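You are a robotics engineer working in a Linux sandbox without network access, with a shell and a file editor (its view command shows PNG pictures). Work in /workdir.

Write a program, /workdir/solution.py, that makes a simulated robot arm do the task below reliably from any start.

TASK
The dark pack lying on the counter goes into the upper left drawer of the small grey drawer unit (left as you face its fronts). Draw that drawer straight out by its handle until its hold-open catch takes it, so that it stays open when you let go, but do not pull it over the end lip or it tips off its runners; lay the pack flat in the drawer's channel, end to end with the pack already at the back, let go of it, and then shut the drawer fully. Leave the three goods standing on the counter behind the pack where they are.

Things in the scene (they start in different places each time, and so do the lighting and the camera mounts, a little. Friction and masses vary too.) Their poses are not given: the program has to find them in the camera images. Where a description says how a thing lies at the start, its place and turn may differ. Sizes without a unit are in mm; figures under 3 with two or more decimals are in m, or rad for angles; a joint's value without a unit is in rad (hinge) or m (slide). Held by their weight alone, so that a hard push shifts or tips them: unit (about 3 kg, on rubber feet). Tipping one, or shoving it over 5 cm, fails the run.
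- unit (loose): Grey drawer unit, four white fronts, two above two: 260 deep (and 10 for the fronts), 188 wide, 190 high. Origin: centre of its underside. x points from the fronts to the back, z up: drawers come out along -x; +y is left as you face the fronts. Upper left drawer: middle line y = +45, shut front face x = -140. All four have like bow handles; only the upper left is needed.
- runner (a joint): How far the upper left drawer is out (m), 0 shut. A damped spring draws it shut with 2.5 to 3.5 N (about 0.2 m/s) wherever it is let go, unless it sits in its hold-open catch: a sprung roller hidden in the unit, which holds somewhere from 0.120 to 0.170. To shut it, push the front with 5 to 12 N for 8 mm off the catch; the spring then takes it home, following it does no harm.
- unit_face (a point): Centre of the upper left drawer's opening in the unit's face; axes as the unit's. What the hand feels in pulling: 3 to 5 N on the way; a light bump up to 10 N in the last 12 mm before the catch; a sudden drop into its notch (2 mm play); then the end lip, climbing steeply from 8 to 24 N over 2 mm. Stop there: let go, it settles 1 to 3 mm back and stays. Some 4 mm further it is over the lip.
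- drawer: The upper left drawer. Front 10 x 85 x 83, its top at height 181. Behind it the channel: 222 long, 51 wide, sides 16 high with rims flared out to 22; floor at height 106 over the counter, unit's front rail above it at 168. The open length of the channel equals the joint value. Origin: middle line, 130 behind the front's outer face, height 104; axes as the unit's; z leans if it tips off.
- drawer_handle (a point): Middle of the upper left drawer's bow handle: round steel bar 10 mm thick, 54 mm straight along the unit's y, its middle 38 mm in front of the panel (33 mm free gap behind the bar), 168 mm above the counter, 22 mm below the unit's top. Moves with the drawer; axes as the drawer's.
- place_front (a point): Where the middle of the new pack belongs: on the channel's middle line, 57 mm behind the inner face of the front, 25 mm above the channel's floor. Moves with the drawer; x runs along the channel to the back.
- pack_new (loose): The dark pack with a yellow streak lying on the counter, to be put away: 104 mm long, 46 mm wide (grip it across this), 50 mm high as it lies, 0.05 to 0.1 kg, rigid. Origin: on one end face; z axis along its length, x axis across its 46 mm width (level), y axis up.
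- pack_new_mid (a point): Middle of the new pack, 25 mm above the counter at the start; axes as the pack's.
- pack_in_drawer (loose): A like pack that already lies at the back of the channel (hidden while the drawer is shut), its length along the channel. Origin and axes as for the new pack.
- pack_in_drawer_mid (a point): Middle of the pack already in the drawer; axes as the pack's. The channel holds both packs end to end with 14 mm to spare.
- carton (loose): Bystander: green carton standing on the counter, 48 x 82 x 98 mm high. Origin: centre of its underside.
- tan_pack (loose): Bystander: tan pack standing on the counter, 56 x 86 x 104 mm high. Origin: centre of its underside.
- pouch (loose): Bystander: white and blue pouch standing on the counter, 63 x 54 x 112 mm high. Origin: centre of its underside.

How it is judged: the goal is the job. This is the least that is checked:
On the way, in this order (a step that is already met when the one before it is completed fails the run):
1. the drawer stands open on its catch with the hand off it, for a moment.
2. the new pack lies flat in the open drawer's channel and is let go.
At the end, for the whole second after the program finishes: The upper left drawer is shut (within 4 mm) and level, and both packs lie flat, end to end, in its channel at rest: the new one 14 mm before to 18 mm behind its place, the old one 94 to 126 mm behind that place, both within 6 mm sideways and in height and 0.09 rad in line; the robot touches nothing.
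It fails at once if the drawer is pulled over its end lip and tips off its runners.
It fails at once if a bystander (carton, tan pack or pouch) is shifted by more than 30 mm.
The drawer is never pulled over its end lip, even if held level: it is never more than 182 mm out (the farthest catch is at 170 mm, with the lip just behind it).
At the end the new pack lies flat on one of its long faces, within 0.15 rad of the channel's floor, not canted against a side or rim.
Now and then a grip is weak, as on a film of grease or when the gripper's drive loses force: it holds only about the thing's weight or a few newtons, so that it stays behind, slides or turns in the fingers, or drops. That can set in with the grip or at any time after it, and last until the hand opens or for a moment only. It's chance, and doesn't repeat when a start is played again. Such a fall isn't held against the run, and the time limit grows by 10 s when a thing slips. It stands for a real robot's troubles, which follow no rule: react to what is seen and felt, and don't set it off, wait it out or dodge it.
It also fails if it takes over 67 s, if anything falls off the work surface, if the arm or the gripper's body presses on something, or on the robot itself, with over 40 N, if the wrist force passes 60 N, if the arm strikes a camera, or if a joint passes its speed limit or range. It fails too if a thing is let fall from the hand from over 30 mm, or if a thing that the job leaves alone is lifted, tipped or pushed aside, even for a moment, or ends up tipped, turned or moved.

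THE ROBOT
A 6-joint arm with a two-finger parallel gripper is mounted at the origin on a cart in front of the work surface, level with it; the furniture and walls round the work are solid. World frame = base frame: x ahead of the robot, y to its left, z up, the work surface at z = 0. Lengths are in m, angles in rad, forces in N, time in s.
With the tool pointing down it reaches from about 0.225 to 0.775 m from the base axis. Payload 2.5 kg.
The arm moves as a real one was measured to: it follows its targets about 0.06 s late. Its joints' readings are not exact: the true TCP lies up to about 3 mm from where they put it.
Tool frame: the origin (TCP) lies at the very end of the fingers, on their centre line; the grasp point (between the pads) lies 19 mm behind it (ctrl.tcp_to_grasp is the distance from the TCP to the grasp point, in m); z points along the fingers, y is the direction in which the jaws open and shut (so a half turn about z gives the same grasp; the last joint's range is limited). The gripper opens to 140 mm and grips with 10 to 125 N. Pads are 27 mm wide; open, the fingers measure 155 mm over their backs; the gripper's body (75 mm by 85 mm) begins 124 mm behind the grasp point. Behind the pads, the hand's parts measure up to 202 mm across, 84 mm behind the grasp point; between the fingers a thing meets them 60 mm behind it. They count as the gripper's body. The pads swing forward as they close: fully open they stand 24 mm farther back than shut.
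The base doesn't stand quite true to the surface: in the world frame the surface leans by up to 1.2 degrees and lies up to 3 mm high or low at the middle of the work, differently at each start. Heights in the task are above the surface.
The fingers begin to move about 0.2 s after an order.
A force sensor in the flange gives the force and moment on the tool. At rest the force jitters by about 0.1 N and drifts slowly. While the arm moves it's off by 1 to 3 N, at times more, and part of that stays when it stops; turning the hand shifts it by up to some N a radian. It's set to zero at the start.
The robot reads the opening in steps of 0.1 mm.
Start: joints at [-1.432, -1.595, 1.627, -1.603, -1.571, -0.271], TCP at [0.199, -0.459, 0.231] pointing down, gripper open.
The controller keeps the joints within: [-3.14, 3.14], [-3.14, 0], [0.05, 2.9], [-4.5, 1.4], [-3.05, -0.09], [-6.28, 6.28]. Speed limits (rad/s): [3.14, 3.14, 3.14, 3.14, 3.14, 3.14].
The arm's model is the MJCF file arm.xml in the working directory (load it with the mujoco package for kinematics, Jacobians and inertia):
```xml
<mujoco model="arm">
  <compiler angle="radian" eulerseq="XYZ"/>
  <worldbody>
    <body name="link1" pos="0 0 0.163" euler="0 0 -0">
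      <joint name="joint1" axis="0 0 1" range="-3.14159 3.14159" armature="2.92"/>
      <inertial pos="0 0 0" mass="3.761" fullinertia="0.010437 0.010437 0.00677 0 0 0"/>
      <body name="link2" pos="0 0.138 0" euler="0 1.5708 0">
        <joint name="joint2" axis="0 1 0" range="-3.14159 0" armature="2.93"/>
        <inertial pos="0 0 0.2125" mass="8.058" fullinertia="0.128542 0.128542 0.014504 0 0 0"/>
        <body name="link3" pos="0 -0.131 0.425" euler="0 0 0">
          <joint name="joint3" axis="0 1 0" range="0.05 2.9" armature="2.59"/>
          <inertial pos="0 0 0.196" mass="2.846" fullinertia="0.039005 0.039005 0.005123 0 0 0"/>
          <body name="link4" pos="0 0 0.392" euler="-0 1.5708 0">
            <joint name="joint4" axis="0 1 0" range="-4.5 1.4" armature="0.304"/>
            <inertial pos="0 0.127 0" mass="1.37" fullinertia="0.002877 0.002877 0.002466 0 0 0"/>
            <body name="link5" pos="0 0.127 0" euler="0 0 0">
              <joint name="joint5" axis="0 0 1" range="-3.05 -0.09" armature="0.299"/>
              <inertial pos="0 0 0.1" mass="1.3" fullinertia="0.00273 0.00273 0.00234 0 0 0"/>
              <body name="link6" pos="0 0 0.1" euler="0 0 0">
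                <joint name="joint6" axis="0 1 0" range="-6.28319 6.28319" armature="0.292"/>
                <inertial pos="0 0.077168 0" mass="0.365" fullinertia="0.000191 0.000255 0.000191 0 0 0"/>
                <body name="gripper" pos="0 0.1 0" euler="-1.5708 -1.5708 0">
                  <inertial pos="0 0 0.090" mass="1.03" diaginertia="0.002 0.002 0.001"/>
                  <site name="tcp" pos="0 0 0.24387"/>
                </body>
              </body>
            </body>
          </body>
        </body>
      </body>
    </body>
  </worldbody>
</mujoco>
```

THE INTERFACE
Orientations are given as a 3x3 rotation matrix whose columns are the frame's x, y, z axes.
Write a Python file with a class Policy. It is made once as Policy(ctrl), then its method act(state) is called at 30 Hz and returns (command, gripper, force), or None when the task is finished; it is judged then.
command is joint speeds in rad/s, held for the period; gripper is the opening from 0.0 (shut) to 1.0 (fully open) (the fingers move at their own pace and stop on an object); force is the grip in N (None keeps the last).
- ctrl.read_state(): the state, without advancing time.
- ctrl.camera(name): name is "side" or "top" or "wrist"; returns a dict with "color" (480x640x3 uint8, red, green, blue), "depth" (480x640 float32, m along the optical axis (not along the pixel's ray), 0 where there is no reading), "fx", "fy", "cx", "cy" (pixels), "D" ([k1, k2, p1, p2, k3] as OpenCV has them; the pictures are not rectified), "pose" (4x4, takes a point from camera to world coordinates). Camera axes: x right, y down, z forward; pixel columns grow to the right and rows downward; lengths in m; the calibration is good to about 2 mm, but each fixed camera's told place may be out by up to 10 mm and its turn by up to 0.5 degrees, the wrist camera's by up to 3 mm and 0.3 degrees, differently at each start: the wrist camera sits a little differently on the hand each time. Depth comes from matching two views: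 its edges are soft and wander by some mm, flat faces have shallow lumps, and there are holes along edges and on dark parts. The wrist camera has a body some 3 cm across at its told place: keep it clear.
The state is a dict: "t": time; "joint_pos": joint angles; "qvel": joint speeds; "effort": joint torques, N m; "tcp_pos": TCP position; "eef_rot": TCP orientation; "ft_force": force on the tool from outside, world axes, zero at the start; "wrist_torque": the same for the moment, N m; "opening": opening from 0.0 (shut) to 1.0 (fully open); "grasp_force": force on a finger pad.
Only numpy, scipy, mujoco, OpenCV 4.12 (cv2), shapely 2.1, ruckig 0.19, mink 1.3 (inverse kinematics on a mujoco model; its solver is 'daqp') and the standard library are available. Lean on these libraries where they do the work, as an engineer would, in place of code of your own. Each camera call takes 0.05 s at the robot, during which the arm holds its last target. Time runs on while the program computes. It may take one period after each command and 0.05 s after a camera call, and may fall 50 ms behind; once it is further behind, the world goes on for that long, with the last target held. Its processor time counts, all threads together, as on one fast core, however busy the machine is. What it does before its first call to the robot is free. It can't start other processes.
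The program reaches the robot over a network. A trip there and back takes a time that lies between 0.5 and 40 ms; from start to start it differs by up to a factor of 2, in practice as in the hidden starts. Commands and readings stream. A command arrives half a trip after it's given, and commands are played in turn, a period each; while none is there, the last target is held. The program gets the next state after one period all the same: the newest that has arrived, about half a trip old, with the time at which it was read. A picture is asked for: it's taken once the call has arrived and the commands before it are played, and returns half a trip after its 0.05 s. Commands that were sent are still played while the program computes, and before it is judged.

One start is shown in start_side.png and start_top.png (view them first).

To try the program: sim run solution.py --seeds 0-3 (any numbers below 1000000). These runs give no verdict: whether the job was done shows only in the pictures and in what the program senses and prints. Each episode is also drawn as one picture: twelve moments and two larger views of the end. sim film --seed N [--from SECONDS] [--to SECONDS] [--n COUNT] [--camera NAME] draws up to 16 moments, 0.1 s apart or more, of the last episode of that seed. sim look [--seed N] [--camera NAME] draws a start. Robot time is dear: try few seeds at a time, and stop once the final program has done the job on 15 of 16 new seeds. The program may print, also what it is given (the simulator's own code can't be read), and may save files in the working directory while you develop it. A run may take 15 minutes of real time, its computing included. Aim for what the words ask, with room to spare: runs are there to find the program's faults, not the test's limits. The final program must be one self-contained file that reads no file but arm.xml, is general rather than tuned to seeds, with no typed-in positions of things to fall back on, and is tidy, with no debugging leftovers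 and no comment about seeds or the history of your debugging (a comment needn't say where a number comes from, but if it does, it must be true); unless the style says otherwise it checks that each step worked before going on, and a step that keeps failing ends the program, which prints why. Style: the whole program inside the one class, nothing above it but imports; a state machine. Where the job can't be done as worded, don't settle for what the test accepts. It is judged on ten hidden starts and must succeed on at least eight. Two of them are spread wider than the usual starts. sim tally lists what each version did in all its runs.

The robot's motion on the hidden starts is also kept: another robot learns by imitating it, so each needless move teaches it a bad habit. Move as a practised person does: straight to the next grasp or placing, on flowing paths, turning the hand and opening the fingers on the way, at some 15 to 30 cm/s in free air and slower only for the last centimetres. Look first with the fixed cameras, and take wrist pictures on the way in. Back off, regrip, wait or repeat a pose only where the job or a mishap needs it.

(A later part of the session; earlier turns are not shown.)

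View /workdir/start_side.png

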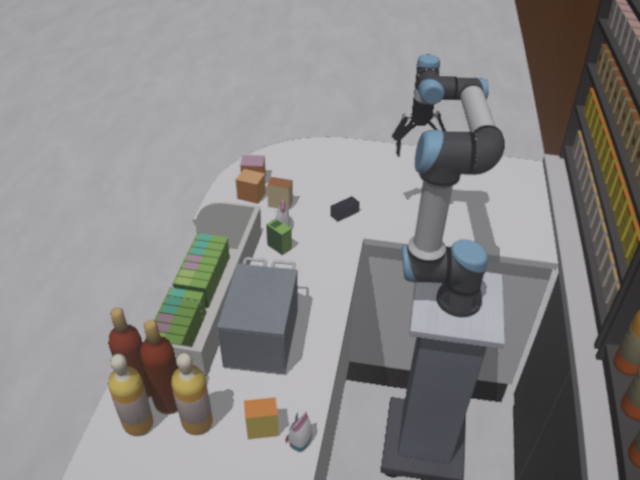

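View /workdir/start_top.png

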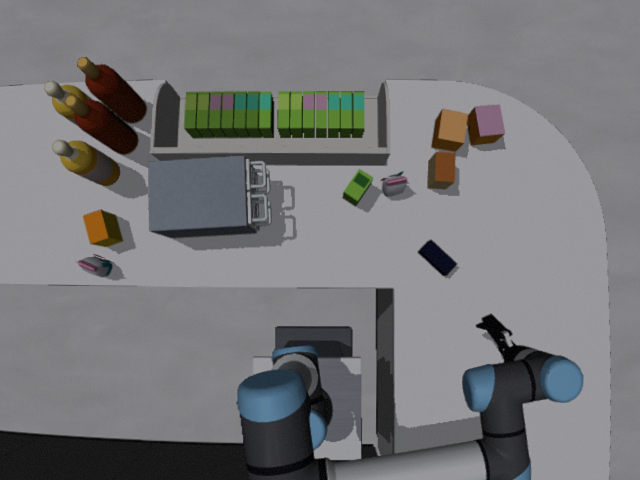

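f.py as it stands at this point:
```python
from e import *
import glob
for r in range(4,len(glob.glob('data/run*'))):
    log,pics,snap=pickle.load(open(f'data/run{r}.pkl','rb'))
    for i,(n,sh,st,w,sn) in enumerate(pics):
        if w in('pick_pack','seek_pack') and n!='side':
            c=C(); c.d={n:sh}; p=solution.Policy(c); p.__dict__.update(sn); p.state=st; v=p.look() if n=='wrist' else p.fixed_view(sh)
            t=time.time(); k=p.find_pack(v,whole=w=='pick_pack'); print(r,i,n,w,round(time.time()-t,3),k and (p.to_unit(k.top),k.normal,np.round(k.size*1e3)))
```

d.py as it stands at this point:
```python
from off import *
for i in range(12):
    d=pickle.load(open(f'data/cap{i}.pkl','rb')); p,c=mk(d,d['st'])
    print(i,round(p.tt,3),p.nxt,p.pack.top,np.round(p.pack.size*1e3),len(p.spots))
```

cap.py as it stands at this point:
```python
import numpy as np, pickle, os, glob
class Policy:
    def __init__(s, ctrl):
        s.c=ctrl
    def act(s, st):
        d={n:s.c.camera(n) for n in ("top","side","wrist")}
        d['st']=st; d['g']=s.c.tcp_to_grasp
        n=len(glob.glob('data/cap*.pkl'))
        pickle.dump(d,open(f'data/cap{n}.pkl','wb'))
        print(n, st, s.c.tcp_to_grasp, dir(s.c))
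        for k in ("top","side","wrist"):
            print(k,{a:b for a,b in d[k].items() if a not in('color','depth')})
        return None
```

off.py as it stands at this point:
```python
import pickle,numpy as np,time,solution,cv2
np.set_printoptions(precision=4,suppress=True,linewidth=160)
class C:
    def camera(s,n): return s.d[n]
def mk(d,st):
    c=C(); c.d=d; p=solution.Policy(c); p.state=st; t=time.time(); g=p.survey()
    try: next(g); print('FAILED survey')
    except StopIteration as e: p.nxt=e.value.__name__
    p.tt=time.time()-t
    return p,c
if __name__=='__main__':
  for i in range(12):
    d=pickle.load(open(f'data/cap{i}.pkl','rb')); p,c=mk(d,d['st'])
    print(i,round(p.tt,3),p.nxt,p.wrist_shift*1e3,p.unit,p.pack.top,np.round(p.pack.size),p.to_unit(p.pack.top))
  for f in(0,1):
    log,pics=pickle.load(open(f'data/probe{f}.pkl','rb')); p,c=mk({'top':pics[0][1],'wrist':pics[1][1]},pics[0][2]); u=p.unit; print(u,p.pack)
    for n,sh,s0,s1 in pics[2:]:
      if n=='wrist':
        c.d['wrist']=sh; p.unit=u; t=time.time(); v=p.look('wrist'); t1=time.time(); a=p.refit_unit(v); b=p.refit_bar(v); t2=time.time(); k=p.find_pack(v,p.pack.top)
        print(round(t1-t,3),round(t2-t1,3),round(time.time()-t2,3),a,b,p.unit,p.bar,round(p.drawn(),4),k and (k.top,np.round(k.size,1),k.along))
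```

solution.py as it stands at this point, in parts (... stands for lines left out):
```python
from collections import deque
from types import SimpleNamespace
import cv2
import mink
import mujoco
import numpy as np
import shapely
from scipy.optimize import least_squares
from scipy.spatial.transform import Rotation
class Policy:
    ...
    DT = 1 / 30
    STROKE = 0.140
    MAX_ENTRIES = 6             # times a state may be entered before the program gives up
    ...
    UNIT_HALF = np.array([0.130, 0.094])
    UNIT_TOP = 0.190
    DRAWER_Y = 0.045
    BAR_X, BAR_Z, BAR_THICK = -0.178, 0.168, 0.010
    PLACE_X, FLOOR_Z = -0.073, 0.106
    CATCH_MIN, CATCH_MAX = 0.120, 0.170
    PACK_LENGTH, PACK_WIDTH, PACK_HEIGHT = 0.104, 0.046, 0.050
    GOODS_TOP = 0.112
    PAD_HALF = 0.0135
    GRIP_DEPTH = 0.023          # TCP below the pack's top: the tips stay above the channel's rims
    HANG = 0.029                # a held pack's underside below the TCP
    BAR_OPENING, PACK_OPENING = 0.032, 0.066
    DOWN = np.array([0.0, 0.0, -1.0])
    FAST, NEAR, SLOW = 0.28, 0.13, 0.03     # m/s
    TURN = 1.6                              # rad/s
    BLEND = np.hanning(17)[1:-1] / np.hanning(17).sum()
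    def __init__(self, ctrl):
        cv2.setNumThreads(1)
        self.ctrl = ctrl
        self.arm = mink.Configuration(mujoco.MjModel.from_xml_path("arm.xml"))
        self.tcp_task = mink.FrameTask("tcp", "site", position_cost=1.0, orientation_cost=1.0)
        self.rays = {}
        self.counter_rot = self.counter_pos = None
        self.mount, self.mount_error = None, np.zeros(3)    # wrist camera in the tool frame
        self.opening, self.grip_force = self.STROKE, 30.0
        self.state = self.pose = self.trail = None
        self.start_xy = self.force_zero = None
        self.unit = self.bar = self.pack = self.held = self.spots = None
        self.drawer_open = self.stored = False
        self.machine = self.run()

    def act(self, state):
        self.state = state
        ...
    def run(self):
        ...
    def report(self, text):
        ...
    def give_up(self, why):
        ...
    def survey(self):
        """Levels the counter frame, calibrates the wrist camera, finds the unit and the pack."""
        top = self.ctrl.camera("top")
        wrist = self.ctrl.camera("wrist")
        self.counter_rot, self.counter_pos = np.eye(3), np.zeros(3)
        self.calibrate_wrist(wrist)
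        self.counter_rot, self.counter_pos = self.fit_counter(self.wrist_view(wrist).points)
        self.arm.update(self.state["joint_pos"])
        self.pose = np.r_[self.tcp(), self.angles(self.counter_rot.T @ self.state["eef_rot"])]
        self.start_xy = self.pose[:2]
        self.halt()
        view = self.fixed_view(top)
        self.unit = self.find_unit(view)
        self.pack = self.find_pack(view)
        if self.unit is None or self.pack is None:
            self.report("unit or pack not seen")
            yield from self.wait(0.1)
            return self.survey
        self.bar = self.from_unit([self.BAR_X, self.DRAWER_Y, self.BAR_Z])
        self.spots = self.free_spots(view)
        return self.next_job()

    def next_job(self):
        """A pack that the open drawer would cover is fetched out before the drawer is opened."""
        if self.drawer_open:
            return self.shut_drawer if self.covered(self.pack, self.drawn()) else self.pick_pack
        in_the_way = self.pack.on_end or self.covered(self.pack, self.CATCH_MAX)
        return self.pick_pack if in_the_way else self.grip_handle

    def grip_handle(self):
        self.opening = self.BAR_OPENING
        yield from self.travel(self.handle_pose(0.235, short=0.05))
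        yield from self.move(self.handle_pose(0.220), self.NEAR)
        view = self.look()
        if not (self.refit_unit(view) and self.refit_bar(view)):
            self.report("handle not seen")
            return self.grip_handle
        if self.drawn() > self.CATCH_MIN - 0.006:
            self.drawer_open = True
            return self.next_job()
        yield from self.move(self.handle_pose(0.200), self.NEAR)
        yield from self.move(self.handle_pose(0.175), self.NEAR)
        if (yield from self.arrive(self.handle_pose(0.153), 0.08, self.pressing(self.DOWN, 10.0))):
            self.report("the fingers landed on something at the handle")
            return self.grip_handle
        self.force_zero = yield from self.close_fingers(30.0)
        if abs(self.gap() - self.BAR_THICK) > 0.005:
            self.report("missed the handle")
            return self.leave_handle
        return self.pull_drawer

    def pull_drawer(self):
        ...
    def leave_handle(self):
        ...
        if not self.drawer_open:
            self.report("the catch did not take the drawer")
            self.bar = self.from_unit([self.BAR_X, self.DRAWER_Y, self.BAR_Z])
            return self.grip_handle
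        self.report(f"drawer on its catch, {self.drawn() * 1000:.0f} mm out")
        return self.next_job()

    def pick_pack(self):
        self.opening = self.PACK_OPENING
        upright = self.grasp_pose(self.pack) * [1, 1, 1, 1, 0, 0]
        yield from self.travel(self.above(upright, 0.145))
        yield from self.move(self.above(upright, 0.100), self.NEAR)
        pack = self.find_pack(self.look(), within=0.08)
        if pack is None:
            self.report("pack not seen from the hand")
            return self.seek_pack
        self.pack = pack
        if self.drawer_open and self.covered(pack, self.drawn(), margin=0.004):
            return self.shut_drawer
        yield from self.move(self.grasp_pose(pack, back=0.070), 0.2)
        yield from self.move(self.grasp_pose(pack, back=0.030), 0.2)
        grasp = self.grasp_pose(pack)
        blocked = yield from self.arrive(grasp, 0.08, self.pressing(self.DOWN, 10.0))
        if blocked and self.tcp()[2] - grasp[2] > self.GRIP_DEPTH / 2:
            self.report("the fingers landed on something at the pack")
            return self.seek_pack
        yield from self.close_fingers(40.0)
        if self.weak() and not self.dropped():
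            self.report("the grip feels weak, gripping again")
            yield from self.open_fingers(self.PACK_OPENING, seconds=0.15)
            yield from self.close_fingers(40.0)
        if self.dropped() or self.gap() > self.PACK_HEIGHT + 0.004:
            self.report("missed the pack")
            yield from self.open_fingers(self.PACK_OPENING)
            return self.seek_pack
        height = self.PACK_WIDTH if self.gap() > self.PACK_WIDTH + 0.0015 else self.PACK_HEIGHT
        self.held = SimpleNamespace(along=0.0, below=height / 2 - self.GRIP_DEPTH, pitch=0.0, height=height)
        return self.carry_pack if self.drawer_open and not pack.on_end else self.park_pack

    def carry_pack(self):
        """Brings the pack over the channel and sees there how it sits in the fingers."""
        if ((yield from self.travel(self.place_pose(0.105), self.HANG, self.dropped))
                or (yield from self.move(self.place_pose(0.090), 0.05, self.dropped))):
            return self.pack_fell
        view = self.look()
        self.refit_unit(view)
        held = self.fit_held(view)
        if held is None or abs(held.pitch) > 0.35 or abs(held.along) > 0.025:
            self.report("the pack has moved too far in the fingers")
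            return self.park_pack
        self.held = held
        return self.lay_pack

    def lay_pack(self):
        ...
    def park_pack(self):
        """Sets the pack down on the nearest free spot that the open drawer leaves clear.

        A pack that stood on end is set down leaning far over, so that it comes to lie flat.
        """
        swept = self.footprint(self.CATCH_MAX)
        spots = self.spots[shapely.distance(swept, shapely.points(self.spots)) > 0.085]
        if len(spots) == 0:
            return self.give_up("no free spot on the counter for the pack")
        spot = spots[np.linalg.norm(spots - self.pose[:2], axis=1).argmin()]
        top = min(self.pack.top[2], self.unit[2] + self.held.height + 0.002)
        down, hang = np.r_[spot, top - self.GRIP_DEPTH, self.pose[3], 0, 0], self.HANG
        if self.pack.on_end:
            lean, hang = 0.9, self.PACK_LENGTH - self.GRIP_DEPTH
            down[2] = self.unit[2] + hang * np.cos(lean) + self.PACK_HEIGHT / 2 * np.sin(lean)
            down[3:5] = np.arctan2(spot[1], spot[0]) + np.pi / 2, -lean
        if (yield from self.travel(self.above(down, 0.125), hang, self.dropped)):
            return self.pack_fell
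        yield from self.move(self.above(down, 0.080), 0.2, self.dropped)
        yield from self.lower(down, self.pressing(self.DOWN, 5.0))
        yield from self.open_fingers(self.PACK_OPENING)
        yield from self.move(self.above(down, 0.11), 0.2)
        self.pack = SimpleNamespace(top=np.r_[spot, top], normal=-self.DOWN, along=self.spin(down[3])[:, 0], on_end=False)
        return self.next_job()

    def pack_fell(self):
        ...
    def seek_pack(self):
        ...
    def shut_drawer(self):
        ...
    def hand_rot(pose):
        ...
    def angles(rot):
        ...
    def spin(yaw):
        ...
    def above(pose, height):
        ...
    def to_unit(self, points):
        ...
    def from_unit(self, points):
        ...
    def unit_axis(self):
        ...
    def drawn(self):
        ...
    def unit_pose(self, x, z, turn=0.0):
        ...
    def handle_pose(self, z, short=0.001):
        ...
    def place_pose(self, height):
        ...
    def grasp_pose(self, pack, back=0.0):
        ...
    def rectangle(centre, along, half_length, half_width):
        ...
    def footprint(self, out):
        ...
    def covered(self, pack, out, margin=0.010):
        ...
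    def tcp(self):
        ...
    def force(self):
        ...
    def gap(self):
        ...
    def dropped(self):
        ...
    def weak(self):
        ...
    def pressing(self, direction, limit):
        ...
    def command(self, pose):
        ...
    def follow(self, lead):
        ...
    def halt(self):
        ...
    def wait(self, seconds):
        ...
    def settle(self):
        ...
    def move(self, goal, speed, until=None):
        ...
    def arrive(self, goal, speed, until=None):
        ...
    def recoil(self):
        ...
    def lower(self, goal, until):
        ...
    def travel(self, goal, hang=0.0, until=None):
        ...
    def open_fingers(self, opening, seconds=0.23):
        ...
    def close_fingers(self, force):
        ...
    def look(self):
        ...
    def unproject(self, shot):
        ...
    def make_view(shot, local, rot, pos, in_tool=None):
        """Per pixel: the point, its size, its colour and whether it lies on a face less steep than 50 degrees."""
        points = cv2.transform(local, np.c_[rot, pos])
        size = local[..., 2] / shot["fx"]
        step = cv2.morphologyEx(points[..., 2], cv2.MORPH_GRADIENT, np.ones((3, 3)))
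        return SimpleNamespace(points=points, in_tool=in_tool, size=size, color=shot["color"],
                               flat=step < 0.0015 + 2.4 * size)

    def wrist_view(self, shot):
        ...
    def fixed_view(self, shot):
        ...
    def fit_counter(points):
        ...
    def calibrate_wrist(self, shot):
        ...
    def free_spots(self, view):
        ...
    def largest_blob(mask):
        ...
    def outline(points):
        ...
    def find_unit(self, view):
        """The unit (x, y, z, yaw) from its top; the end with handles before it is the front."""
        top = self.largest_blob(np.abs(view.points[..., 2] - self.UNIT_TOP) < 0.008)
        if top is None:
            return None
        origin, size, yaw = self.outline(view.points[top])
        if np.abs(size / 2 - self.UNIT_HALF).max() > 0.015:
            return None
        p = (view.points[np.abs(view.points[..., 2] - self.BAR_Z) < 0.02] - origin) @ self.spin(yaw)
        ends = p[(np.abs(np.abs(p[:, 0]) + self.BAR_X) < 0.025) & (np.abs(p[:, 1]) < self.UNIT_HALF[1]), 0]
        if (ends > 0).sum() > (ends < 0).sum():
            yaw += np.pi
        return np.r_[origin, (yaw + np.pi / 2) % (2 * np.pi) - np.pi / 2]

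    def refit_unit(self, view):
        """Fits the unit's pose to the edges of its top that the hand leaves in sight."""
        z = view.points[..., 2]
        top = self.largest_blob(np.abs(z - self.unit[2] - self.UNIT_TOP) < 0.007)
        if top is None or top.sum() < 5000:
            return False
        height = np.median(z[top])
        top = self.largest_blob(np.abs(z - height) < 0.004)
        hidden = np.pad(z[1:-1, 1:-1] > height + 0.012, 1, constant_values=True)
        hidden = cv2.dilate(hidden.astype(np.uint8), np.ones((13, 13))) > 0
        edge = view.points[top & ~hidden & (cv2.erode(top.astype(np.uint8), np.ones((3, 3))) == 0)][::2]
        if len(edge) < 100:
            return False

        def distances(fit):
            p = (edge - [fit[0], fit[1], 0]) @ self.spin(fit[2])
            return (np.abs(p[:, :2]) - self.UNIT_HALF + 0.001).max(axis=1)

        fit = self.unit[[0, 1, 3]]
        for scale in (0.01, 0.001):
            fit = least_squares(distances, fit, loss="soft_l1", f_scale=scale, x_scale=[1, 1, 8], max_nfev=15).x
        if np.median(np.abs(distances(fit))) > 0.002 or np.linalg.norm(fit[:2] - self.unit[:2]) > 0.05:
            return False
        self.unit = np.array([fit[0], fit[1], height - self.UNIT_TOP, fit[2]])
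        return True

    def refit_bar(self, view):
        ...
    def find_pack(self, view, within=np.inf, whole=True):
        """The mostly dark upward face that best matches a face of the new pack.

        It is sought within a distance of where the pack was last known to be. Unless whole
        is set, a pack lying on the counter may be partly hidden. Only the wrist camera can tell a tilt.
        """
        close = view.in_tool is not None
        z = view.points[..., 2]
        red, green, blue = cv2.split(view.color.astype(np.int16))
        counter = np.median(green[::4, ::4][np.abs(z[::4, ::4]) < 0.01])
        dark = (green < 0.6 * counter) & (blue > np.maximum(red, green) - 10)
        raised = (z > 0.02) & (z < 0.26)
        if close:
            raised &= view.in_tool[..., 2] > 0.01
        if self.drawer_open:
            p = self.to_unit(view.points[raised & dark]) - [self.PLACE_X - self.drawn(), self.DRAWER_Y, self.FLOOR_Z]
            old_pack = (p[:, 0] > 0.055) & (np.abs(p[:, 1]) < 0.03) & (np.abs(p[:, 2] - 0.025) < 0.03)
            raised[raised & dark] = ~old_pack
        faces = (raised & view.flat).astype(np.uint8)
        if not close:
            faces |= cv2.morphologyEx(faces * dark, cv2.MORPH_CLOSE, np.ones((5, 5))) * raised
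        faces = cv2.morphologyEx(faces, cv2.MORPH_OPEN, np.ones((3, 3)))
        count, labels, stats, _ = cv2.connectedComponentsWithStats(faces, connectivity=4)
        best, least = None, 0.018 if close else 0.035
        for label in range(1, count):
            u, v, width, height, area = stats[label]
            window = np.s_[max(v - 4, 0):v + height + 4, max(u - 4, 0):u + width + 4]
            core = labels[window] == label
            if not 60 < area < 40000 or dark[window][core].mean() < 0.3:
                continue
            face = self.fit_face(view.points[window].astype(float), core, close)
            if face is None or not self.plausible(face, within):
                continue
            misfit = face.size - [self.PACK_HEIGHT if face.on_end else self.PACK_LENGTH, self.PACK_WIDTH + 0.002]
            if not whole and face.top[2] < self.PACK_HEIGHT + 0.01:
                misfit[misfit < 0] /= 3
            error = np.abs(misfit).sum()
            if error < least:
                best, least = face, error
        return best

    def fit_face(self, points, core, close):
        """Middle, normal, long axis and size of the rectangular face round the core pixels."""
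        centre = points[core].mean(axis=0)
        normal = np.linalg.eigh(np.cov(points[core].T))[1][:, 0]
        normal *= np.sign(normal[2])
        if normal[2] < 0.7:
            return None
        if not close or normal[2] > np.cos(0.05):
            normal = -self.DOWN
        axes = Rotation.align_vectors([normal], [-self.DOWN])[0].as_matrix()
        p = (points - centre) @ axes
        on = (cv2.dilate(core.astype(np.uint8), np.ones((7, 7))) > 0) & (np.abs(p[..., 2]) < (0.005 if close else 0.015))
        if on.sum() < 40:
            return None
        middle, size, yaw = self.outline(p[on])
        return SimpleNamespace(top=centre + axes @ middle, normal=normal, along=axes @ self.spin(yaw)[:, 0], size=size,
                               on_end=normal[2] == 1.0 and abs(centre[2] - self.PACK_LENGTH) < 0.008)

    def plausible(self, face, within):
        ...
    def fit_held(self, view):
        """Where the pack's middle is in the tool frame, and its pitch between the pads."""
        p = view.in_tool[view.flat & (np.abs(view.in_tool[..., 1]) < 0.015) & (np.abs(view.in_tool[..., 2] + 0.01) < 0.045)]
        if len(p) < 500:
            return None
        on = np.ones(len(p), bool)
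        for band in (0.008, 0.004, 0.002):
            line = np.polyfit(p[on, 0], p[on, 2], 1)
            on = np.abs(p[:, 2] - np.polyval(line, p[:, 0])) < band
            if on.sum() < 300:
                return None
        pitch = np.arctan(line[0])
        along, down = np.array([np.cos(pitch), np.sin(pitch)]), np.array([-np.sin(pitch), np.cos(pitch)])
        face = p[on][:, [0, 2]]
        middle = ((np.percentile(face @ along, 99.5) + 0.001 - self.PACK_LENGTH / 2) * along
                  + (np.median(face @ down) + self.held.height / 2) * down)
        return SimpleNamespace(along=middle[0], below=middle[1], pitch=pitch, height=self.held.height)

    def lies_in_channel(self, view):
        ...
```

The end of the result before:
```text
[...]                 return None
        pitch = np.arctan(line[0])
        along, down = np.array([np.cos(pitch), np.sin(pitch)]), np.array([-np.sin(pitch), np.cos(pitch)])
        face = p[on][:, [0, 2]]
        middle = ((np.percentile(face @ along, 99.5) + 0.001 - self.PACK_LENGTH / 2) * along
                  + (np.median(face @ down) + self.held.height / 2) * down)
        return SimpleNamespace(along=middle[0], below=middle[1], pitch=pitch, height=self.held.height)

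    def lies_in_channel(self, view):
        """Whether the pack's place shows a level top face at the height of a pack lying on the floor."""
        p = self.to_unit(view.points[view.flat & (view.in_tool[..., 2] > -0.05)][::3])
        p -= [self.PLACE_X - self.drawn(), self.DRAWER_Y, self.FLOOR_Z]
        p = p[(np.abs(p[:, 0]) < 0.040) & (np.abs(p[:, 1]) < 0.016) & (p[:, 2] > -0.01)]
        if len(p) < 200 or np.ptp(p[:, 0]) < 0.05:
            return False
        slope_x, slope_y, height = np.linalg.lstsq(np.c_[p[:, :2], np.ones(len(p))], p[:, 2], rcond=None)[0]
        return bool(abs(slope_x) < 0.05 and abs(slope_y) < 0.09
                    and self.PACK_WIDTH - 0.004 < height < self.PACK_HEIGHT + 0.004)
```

```bash
cd /workdir; python - <<'E'
s=open('solution.py').read()
def rep(a,b):
    global s
    assert a in s,a
    s=s.replace(a,b)
rep("self.pack = self.find_pack(view)\n","self.pack = self.find_pack(view) or self.find_pack(self.wrist_view(wrist), whole=False)\n")
rep("(green < 0.6 * counter) & (blue > np.maximum(red, green) - 10)","(green < 0.7 * counter) & (blue > np.maximum(red, green) - 20)")
rep('''        if held is None or abs(held.pitch)''','''        if held is None and self.state["grasp_force"] < 1.0:
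            return self.pack_fell
        if held is None or abs(held.pitch)''')
rep('''along=self.spin(down[3])[:, 0], on_end=False)''','''along=self.spin(down[3])[:, 0],
                                    on_end=False)''')
rep('''        on = (cv2.dilate(core.astype(np.uint8), np.ones((7, 7))) > 0) & (np.abs(p[..., 2]) < (0.005 if close else 0.015))
''','''        around = cv2.dilate(core.astype(np.uint8), np.ones((7, 7))) > 0
        on = around & (np.abs(p[..., 2]) < (0.005 if close else 0.015))
''')
rep('''        p = view.in_tool[view.flat & (np.abs(view.in_tool[..., 1]) < 0.015) & (np.abs(view.in_tool[..., 2] + 0.01) < 0.045)]
''','''        p = view.in_tool[view.flat]
        p = p[(np.abs(p[:, 1]) < 0.015) & (np.abs(p[:, 2] + 0.01) < 0.045)]
''')
rep("whether it lies on a face less steep than 50 degrees","whether it lies on a face rather than a step or wall")
rep('''    def grip_handle(self):
''','''    def grip_handle(self):
        """Comes down on the handle, sighting it on the way in, and grips the bar."""
''')
rep('''    def pick_pack(self):
''','''    def pick_pack(self):
        """Comes down on the pack, sighting it on the way in, and grips it across its middle."""
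''')
rep('''        self.start_xy = self.force_zero = None
        self.unit = self.bar = self.pack = self.held = self.spots = None
''','''        self.start_xy = self.force_zero = None
        self.unit = None        # x, y, z, yaw
        self.bar = None         # middle of the handle's bar
        self.pack = None        # the new pack's upper face where it lies
        self.held = None        # its seat in the fingers
        self.spots = None       # free places on the counter
''')
open('solution.py','w').write(s)
E
python f.py | awk '/pick_pack.*None/' ; python d.py | wc -l; sim run solution.py --seeds 100-107 | grep -v -E "printed"
```

```text
13 7 wrist pick_pack 0.008 None
15 9 wrist pick_pack 0.009 None
15 12 wrist pick_pack 0.007 None
12
seed 100: ran (20.01 s, 0.07 s of it while the program computed)
  peaks (forces smoothed over 0.04 s; joint_speed as a share of its limit): {'wrist_N': 8.25, 'joint_speed': 0.26}
      8.1 s  drawer on its catch, 167 mm out
     18.6 s  done: pack in the channel, drawer shut
seed 101: ran (18.97 s, 0.07 s of it while the program computed)
  peaks (forces smoothed over 0.04 s; joint_speed as a share of its limit): {'wrist_N': 8.69, 'joint_speed': 0.56}
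      7.2 s  drawer on its catch, 134 mm out
     17.5 s  done: pack in the channel, drawer shut
seed 102: ran (9.45 s, 0.07 s of it while the program computed)
  peaks (forces smoothed over 0.04 s; joint_speed as a share of its limit): {'wrist_N': 1.96, 'joint_speed': 0.49}
      4.4 s  handle not seen
      5.0 s  handle not seen
      5.7 s  handle not seen
      6.3 s  handle not seen
      7.0 s  handle not seen
      7.6 s  handle not seen
      7.6 s  giving up: step 'grip_handle' keeps failing
seed 103: ran (19.45 s, 0.07 s of it while the program computed)
  peaks (forces smoothed over 0.04 s; joint_speed as a share of its limit): {'wrist_N': 8.72, 'joint_speed': 0.35}
      7.9 s  drawer on its catch, 162 mm out
     18.0 s  done: pack in the channel, drawer shut
seed 104: ran (19.02 s, 0.05 s of it while the program computed)
  peaks (forces smoothed over 0.04 s; joint_speed as a share of its limit): {'wrist_N': 8.45, 'joint_speed': 0.37}
      7.0 s  drawer on its catch, 138 mm out
     17.6 s  done: pack in the channel, drawer shut
seed 105: ran (18.22 s, 0.05 s of it while the program computed)
  peaks (forces smoothed over 0.04 s; joint_speed as a share of its limit): {'wrist_N': 8.69, 'joint_speed': 0.55}
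      7.0 s  drawer on its catch, 140 mm out
     16.8 s  done: pack in the channel, drawer shut
seed 106: ran (19.76 s, 0.05 s of it while the program computed)
  peaks (forces smoothed over 0.04 s; joint_speed as a share of its limit): {'wrist_N': 8.87, 'joint_speed': 0.65}
      8.0 s  drawer on its catch, 167 mm out
     18.3 s  done: pack in the channel, drawer shut
seed 107: ran (19.04 s, 0.07 s of it while the program computed)
  peaks (forces smoothed over 0.04 s; joint_speed as a share of its limit): {'wrist_N': 8.28, 'joint_speed': 0.64}
      7.2 s  drawer on its catch, 145 mm out
     17.6 s  done: pack in the channel, drawer shut
seed 100 drawn, picture: /workdir/pics/film_58_100.png
seed 101 drawn, picture: /workdir/pics/film_58_101.png
seed 102 drawn, picture: /workdir/pics/film_58_102.png
seed 103 drawn, picture: /workdir/pics/film_58_103.png
seed 104 drawn, picture: /workdir/pics/film_58_104.png
seed 105 drawn, picture: /workdir/pics/film_58_105.png
seed 106 drawn, picture: /workdir/pics/film_58_106.png
seed 107 drawn, picture: /workdir/pics/film_58_107.png
8 run
```

View /workdir/pics/film_58_102.png

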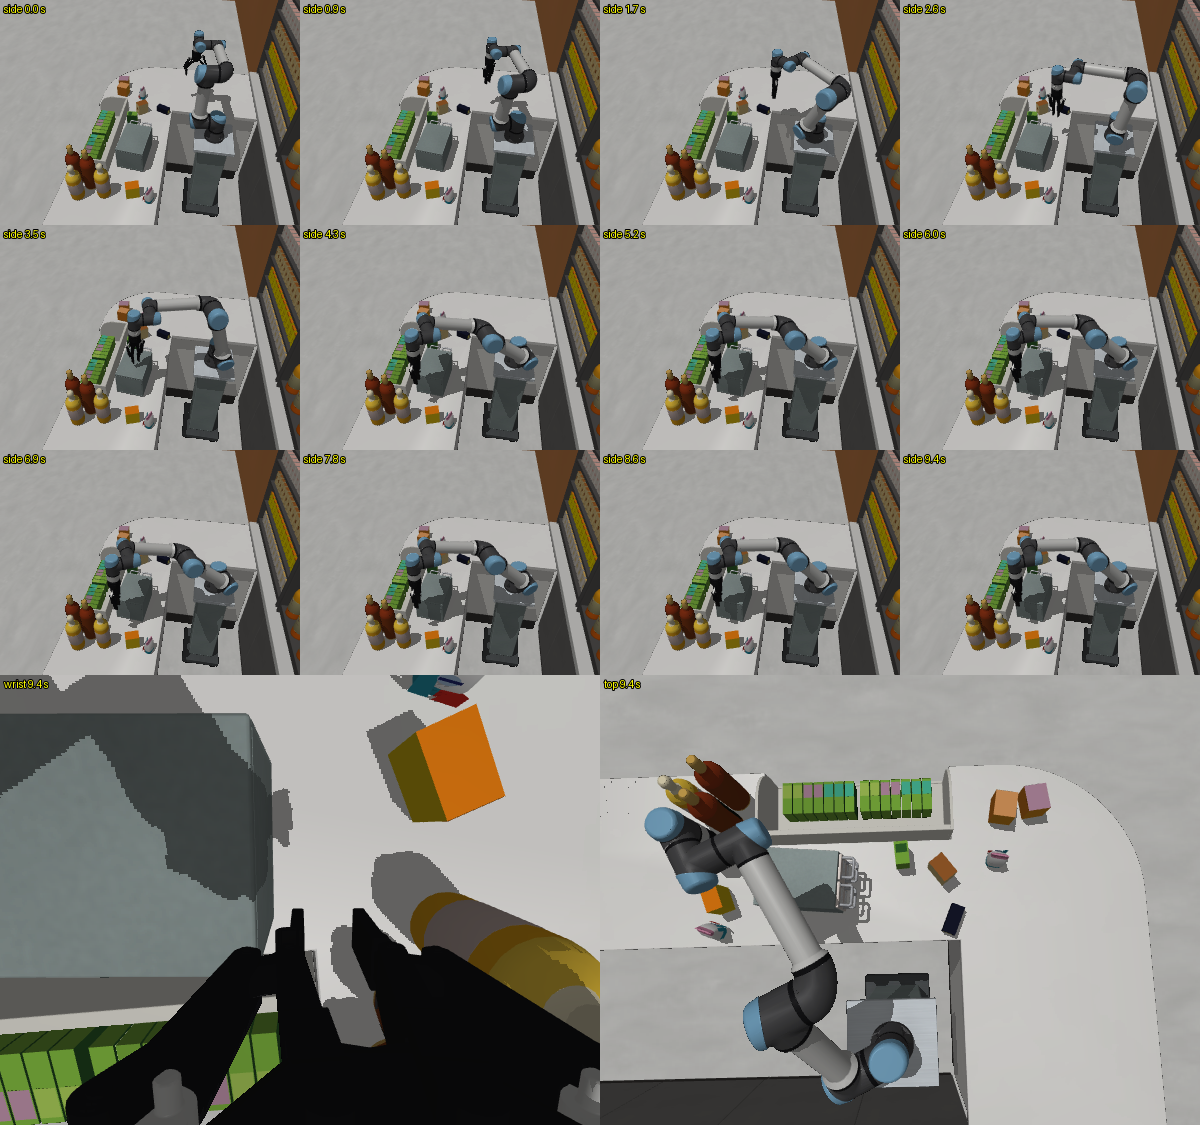

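```bash
cd /workdir; sim run cap.py --seeds 102-102 | grep ^seed; cat > j.py <<'E'
from off import *
import glob
D=[pickle.load(open(f'data/cap{i}.pkl','rb'))['top'] for i in range(13)]
seen=set()
for f in sorted(glob.glob('data/run*'))+glob.glob('data/probe*'):
    sh=[x[1] for x in pickle.load(open(f,'rb'))[1] if x[0]=='top'][0]
    if sh['fx'] not in seen: seen.add(sh['fx']); D.append(sh)
pickle.dump(D,open('data/tops.pkl','wb'))
ims=[]
for i,sh in enumerate(D):
    p=solution.Policy(None); p.counter_rot,p.counter_pos=np.eye(3),np.zeros(3); v=p.fixed_view(sh); u=p.find_unit(v); u[3]%=np.pi; p.unit=u
    q=p.to_unit(v.points.reshape(-1,3)); g=v.color.reshape(-1,3)[:,1]
    o=[]
    for s in(-1,1):
        x=q[:,0]*s; m=abs(q[:,1])<.09
        o.append(((m&(abs(x-.178)<.025)&(abs(q[:,2]-.168)<.02)).sum(),(m&(x>.142)&(x<.187)&(q[:,2]>.06)&(q[:,2]<.185)).sum(),(m&(x>.142)&(x<.17)&(q[:,2]>.14)&(q[:,2]<.185)).sum()))
    print(i,np.array(o).ravel())
    if i in(12,1,4,5):
        h=v.points[...,2]; im=cv2.applyColorMap((np.clip(h/.22+.05,0,1)*255).astype(np.uint8),cv2.COLORMAP_TURBO); im[sh['depth']==0]//=2
        ims.append(np.vstack([cv2.resize(x[130:280,60:340],None,fx=2,fy=2,interpolation=0) for x in(im,sh['color'][...,::-1])]))
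cv2.imwrite('pics/a.png',np.hstack(ims))
E
python j.py
```

View /workdir/pics/a.png

```text
seed 102: ran (1.45 s)
0 [ 12 591  91   0  45  27]
1 [ 18 641 116   0  57  47]
2 [ 14 567  93   0  42  17]
3 [ 48 601 122   0  75  45]
4 [ 29 602 112   0  35  28]
5 [  7 463  53   0  47  42]
6 [ 30 582  78   0  28  21]
7 [ 41 572 116   0  51  27]
8 [ 36 544  53   0  75  51]
9 [  0 542  94   0  59  22]
10 [  0 410  66   0  62  26]
11 [ 13 487  38   0  82   8]
12 [  0 579 139   2  99  85]
13 [ 34 539  87   0  65  19]
```

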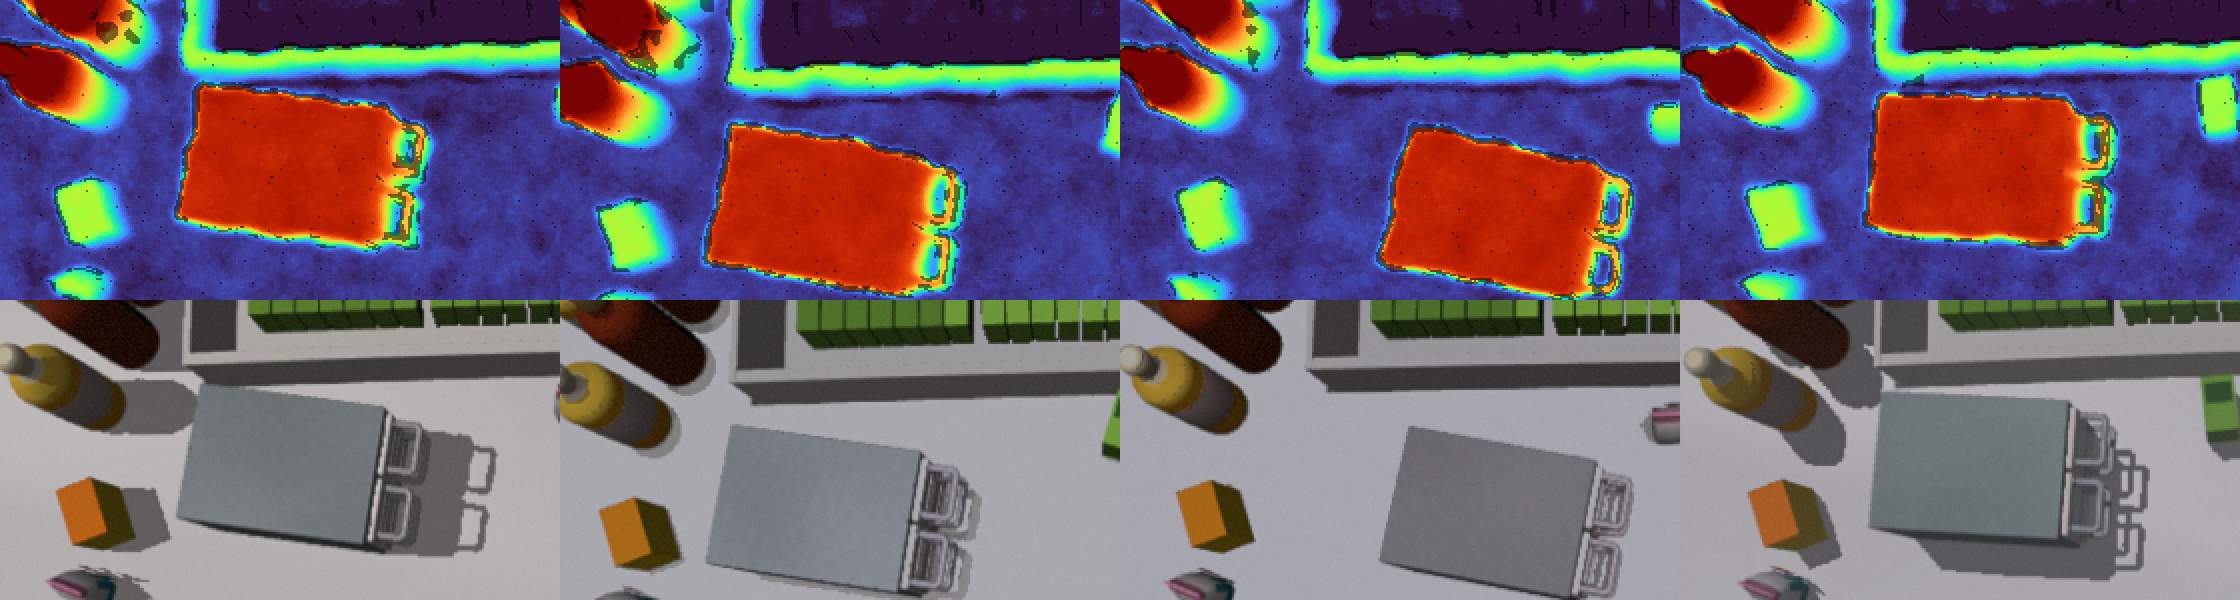

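```bash
cd /workdir; python - <<'E'
s=open('solution.py').read()
a='''        p = (view.points[np.abs(view.points[..., 2] - self.BAR_Z) < 0.02] - origin) @ self.spin(yaw)
        ends = p[(np.abs(np.abs(p[:, 0]) + self.BAR_X) < 0.025) & (np.abs(p[:, 1]) < self.UNIT_HALF[1]), 0]
'''
b='''        z = view.points[..., 2]
        p = (view.points[(z > 0.05) & (z < self.UNIT_TOP)] - origin) @ self.spin(yaw)
        ends = p[(np.abs(np.abs(p[:, 0]) - 0.170) < 0.018) & (np.abs(p[:, 1]) < 0.085), 0]
'''
assert a in s; s=s.replace(a,b)
s=s.replace('''the end with handles before it is the front."""''','''the end with handles before it is the front.

        From afar the thin handles blur into the counter, so they count at any height.
        """''')
open('solution.py','w').write(s)
E
cat > j.py <<'E'
from off import *
import glob
D=[pickle.load(open(f'data/cap{i}.pkl','rb'))['top'] for i in range(13)]
seen=set()
for f in sorted(glob.glob('data/run*'))+glob.glob('data/probe*'):
    sh=[x[1] for x in pickle.load(open(f,'rb'))[1] if x[0]=='top'][0]
    if sh['pose'][0,3] not in seen: seen.add(sh['pose'][0,3]); D.append(sh)
for i,sh in enumerate(D):
    p=solution.Policy(None); p.counter_rot,p.counter_pos=np.eye(3),np.zeros(3); v=p.fixed_view(sh); p.unit=u=p.find_unit(v)
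    q=p.to_unit(v.points.reshape(-1,3)); m=(abs(q[:,1])<.085)&(q[:,2]>.05)&(q[:,2]<.19)
    sz=p.outline(v.points[p.largest_blob(abs(v.points[...,2]-.19)<.008)])[1]
    k=p.find_pack(v)
    print(i,round(u[3],2),(m&(abs(q[:,0]+.17)<.018)).sum(),(m&(abs(q[:,0]-.17)<.018)).sum(),np.round(sz*1e3),np.round(k.size*1e3))
E
python j.py
```

```text
0 1.35 456 13 [261. 183.] [100.  55.]
1 1.4 506 8 [261. 180.] [95. 47.]
2 1.61 428 17 [266. 187.] [108.  49.]
3 1.74 479 18 [258. 186.] [101.  44.]
4 1.38 509 1 [257. 180.] [103.  52.]
5 1.36 374 0 [267. 185.] [101.  51.]
6 1.48 452 6 [263. 184.] [101.  56.]
7 1.46 471 14 [265. 195.] [106.  54.]
8 1.67 436 23 [259. 187.] [105.  47.]
9 1.38 433 23 [264. 177.] [108.  47.]
10 1.43 294 21 [258. 181.] [105.  43.]
11 1.65 368 50 [261. 182.] [101.  51.]
12 1.5 504 16 [264. 184.] [95. 46.]
13 1.36 437 32 [262. 181.] [102.  53.]
14 1.73 462 10 [256. 185.] [100.  40.]
15 1.62 387 20 [261. 187.] [109.  51.]
16 1.38 513 43 [259. 180.] [113.  44.]
17 1.4 495 11 [264. 188.] [100.  44.]
18 1.56 490 3 [260. 186.] [106.  50.]
19 1.64 405 15 [258. 183.] [111.  56.]
20 1.49 364 0 [259. 185.] [109.  51.]
21 1.57 523 25 [263. 179.] [101.  47.]
22 1.48 420 0 [261. 186.] [105.  43.]
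23 1.4 487 34 [262. 189.] [106.  54.]
24 1.48 522 15 [256. 182.] [103.  49.]
25 1.59 391 3 [265. 185.] [100.  54.]
26 1.52 384 7 [260. 186.] [104.  40.]
27 1.6 451 21 [264. 182.] [98. 52.]
28 1.69 456 32 [255. 184.] [106.  53.]
29 1.45 416 2 [260. 179.] [103.  47.]
30 1.38 433 23 [264. 177.] [108.  47.]
31 1.46 489 19 [258. 183.] [98. 47.]
32 1.43 294 21 [258. 181.] [105.  43.]
33 1.7 455 8 [264. 188.] [101.  53.]
34 1.39 477 13 [263. 183.] [106.  51.]
35 1.36 373 1 [262. 180.] [106.  49.]
36 1.67 436 23 [259. 187.] [105.  47.]
```

```bash
cd /workdir; sim run solution.py --seeds 200-207 | grep -v -E "printed"
```

```text
seed 200: ran (19.41 s, 0.07 s of it while the program computed)
  peaks (forces smoothed over 0.04 s; joint_speed as a share of its limit): {'wrist_N': 8.85, 'joint_speed': 0.29}
      7.4 s  drawer on its catch, 147 mm out
     18.0 s  done: pack in the channel, drawer shut
seed 201: ran (19.1 s, 0.06 s of it while the program computed)
  peaks (forces smoothed over 0.04 s; joint_speed as a share of its limit): {'wrist_N': 8.59, 'joint_speed': 0.62}
      7.4 s  drawer on its catch, 153 mm out
     17.6 s  done: pack in the channel, drawer shut
seed 202: ran (19.43 s, 0.06 s of it while the program computed)
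  peaks (forces smoothed over 0.04 s; joint_speed as a share of its limit): {'wrist_N': 8.74, 'joint_speed': 0.6}
      7.1 s  drawer on its catch, 135 mm out
     18.0 s  done: pack in the channel, drawer shut
seed 203: ran (19.11 s, 0.07 s of it while the program computed)
  peaks (forces smoothed over 0.04 s; joint_speed as a share of its limit): {'wrist_N': 8.6, 'joint_speed': 0.26}
      6.9 s  drawer on its catch, 136 mm out
     17.7 s  done: pack in the channel, drawer shut
seed 204: ran (18.36 s, 0.05 s of it while the program computed)
  peaks (forces smoothed over 0.04 s; joint_speed as a share of its limit): {'wrist_N': 8.45, 'joint_speed': 0.67}
      6.8 s  drawer on its catch, 121 mm out
     16.9 s  done: pack in the channel, drawer shut
seed 205: ran (23.76 s)
  peaks (forces smoothed over 0.04 s; joint_speed as a share of its limit): {'wrist_N': 8.43, 'joint_speed': 0.58}
     12.5 s  drawer on its catch, 141 mm out
     22.3 s  done: pack in the channel, drawer shut
seed 206: ran (25.28 s, 0.06 s of it while the program computed)
  peaks (forces smoothed over 0.04 s; joint_speed as a share of its limit): {'wrist_N': 8.87, 'joint_speed': 0.63}
     13.8 s  drawer on its catch, 163 mm out
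     23.8 s  done: pack in the channel, drawer shut
seed 207: ran (24.14 s, 0.08 s of it while the program computed)
  peaks (forces smoothed over 0.04 s; joint_speed as a share of its limit): {'wrist_N': 8.59, 'joint_speed': 0.37}
     13.0 s  drawer on its catch, 159 mm out
     22.7 s  done: pack in the channel, drawer shut
seed 200 drawn, picture: /workdir/pics/film_67_200.png
seed 201 drawn, picture: /workdir/pics/film_67_201.png
seed 202 drawn, picture: /workdir/pics/film_67_202.png
seed 203 drawn, picture: /workdir/pics/film_67_203.png
seed 204 drawn, picture: /workdir/pics/film_67_204.png
seed 205 drawn, picture: /workdir/pics/film_67_205.png
seed 206 drawn, picture: /workdir/pics/film_67_206.png
seed 207 drawn, picture: /workdir/pics/film_67_207.png
8 run
```

```bash
cd /workdir; python - <<'E'
import subprocess,cv2,numpy as np
rows=[]
for s,t in((205,12.5),(206,13.8),(207,13.0)):
    f=subprocess.run(f'sim look --seed {s} --camera top',shell=True,capture_output=True,text=True).stdout.split()[-1]
    g=cv2.imread(f'pics/film_67_{s}.png')
    rows.append(np.hstack([cv2.resize(cv2.imread(f),(600,450)),g[675:,600:],g[675:,:600]]))
cv2.imwrite('pics/a.png',np.vstack(rows))
E
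```

View /workdir/pics/a.png

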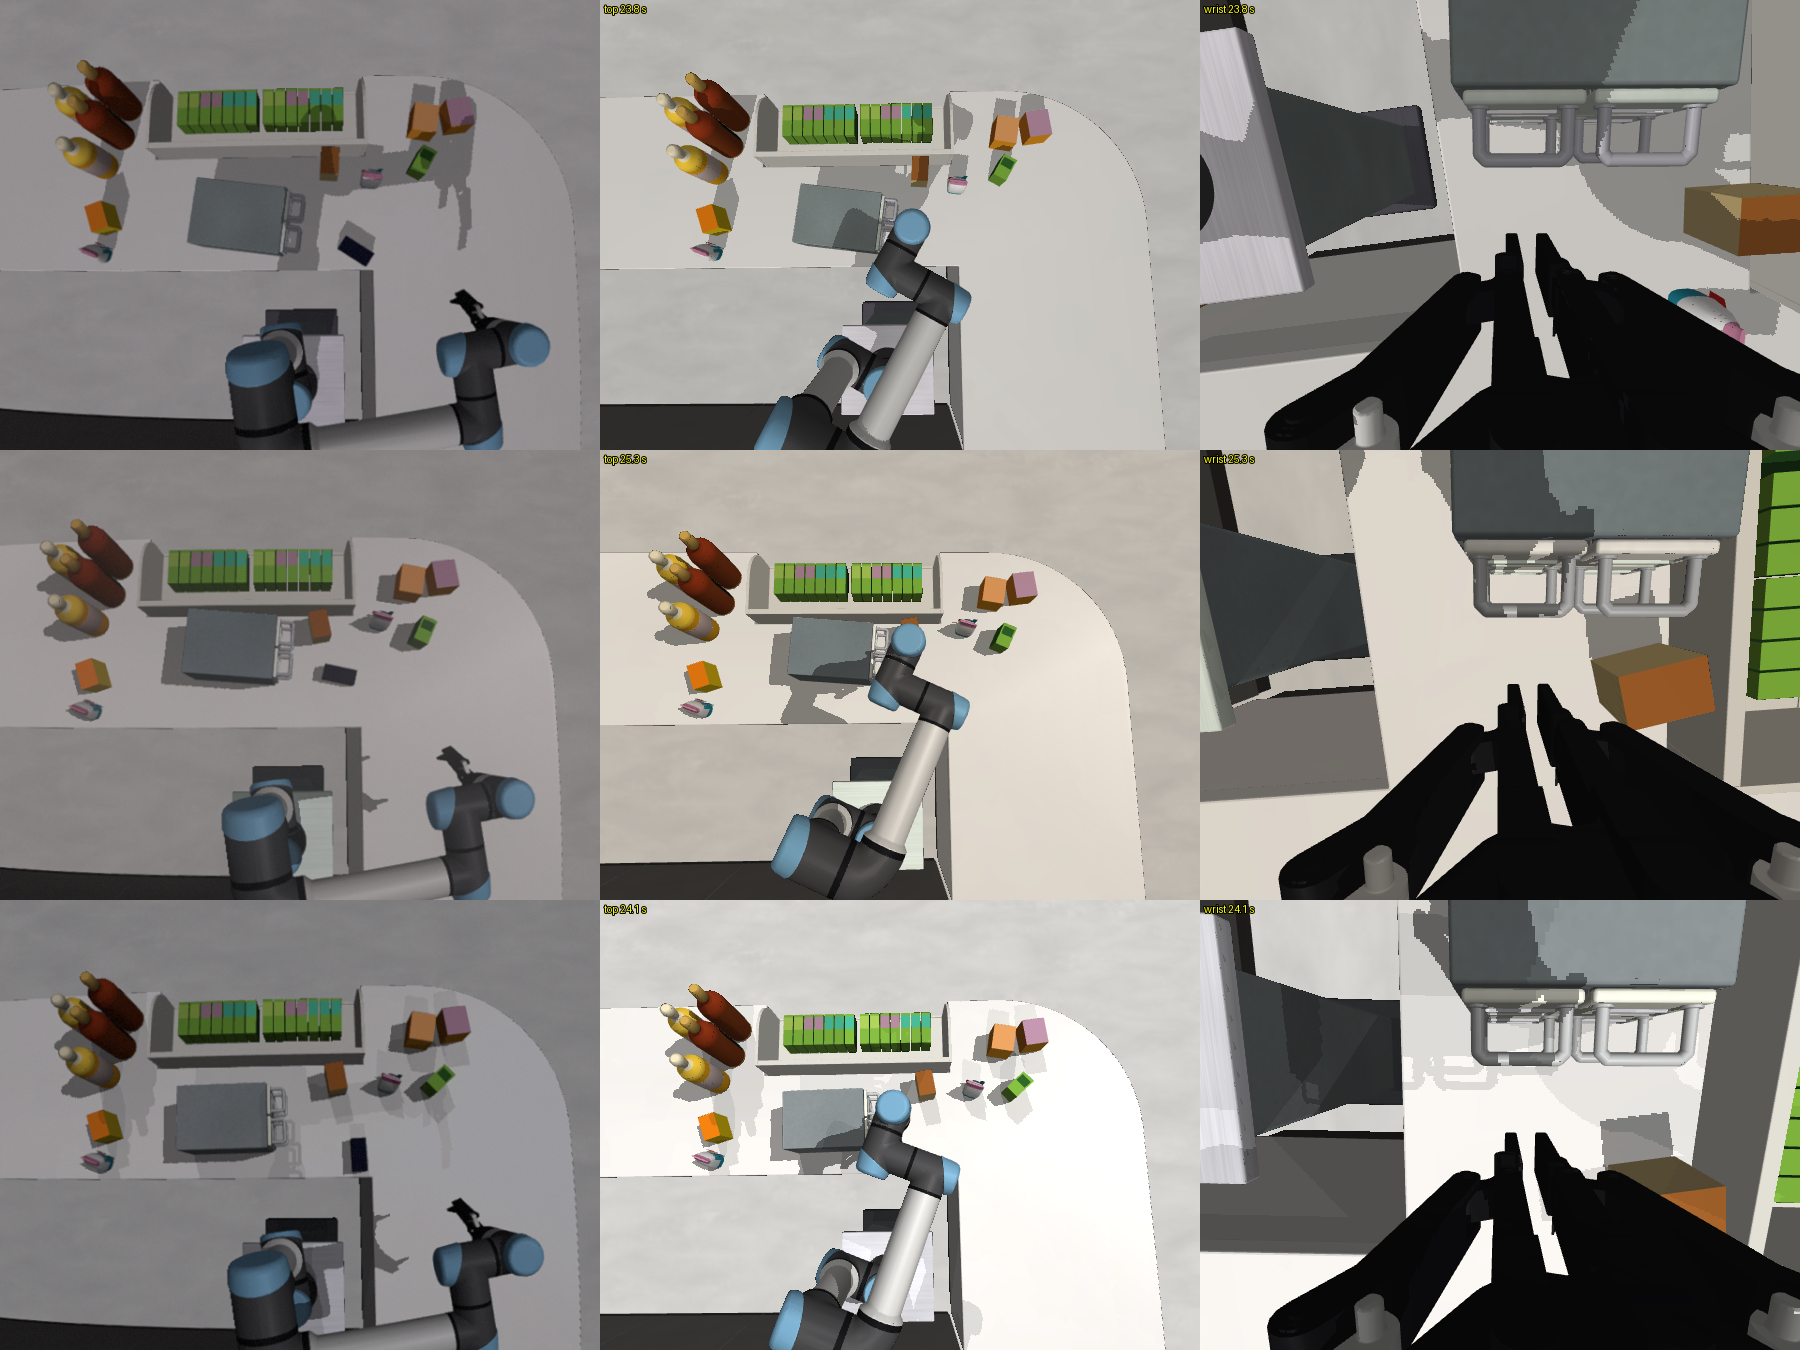

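```bash
cd /workdir; sim run solution.py --seeds 208-215 | grep -v -E "printed"
```

```text
seed 208: ran (20.58 s, 0.07 s of it while the program computed)
  peaks (forces smoothed over 0.04 s; joint_speed as a share of its limit): {'wrist_N': 8.58, 'joint_speed': 0.27}
      8.0 s  drawer on its catch, 165 mm out
     19.1 s  done: pack in the channel, drawer shut
seed 209: ran (18.08 s, 0.07 s of it while the program computed)
  peaks (forces smoothed over 0.04 s; joint_speed as a share of its limit): {'wrist_N': 8.73, 'joint_speed': 0.39}
      6.4 s  drawer on its catch, 127 mm out
     16.6 s  done: pack in the channel, drawer shut
seed 210: ran (17.51 s, 0.07 s of it while the program computed)
  peaks (forces smoothed over 0.04 s; joint_speed as a share of its limit): {'wrist_N': 8.78, 'joint_speed': 0.31}
      6.1 s  drawer on its catch, 121 mm out
     16.1 s  done: pack in the channel, drawer shut
seed 211: ran (17.85 s, 0.07 s of it while the program computed)
  peaks (forces smoothed over 0.04 s; joint_speed as a share of its limit): {'wrist_N': 8.89, 'joint_speed': 0.63}
      6.8 s  drawer on its catch, 136 mm out
     16.4 s  done: pack in the channel, drawer shut
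seed 212: ran (18.11 s)
  peaks (forces smoothed over 0.04 s; joint_speed as a share of its limit): {'wrist_N': 8.78, 'joint_speed': 0.57}
      6.5 s  drawer on its catch, 129 mm out
     16.7 s  done: pack in the channel, drawer shut
seed 213: ran (18.97 s, 0.06 s of it while the program computed)
  peaks (forces smoothed over 0.04 s; joint_speed as a share of its limit): {'wrist_N': 8.27, 'joint_speed': 0.61}
      7.2 s  drawer on its catch, 139 mm out
     17.5 s  done: pack in the channel, drawer shut
seed 214: ran (18.42 s, 0.07 s of it while the program computed)
  peaks (forces smoothed over 0.04 s; joint_speed as a share of its limit): {'wrist_N': 8.92, 'joint_speed': 0.35}
      7.2 s  drawer on its catch, 143 mm out
     17.0 s  done: pack in the channel, drawer shut
seed 215: ran (18.66 s, 0.08 s of it while the program computed)
  peaks (forces smoothed over 0.04 s; joint_speed as a share of its limit): {'wrist_N': 8.61, 'joint_speed': 0.26}
      7.1 s  drawer on its catch, 146 mm out
     17.2 s  done: pack in the channel, drawer shut
seed 208 drawn, picture: /workdir/pics/film_75_208.png
seed 209 drawn, picture: /workdir/pics/film_75_209.png
seed 210 drawn, picture: /workdir/pics/film_75_210.png
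seed 211 drawn, picture: /workdir/pics/film_75_211.png
seed 212 drawn, picture: /workdir/pics/film_75_212.png
seed 213 drawn, picture: /workdir/pics/film_75_213.png
seed 214 drawn, picture: /workdir/pics/film_75_214.png
seed 215 drawn, picture: /workdir/pics/film_75_215.png
8 run
```

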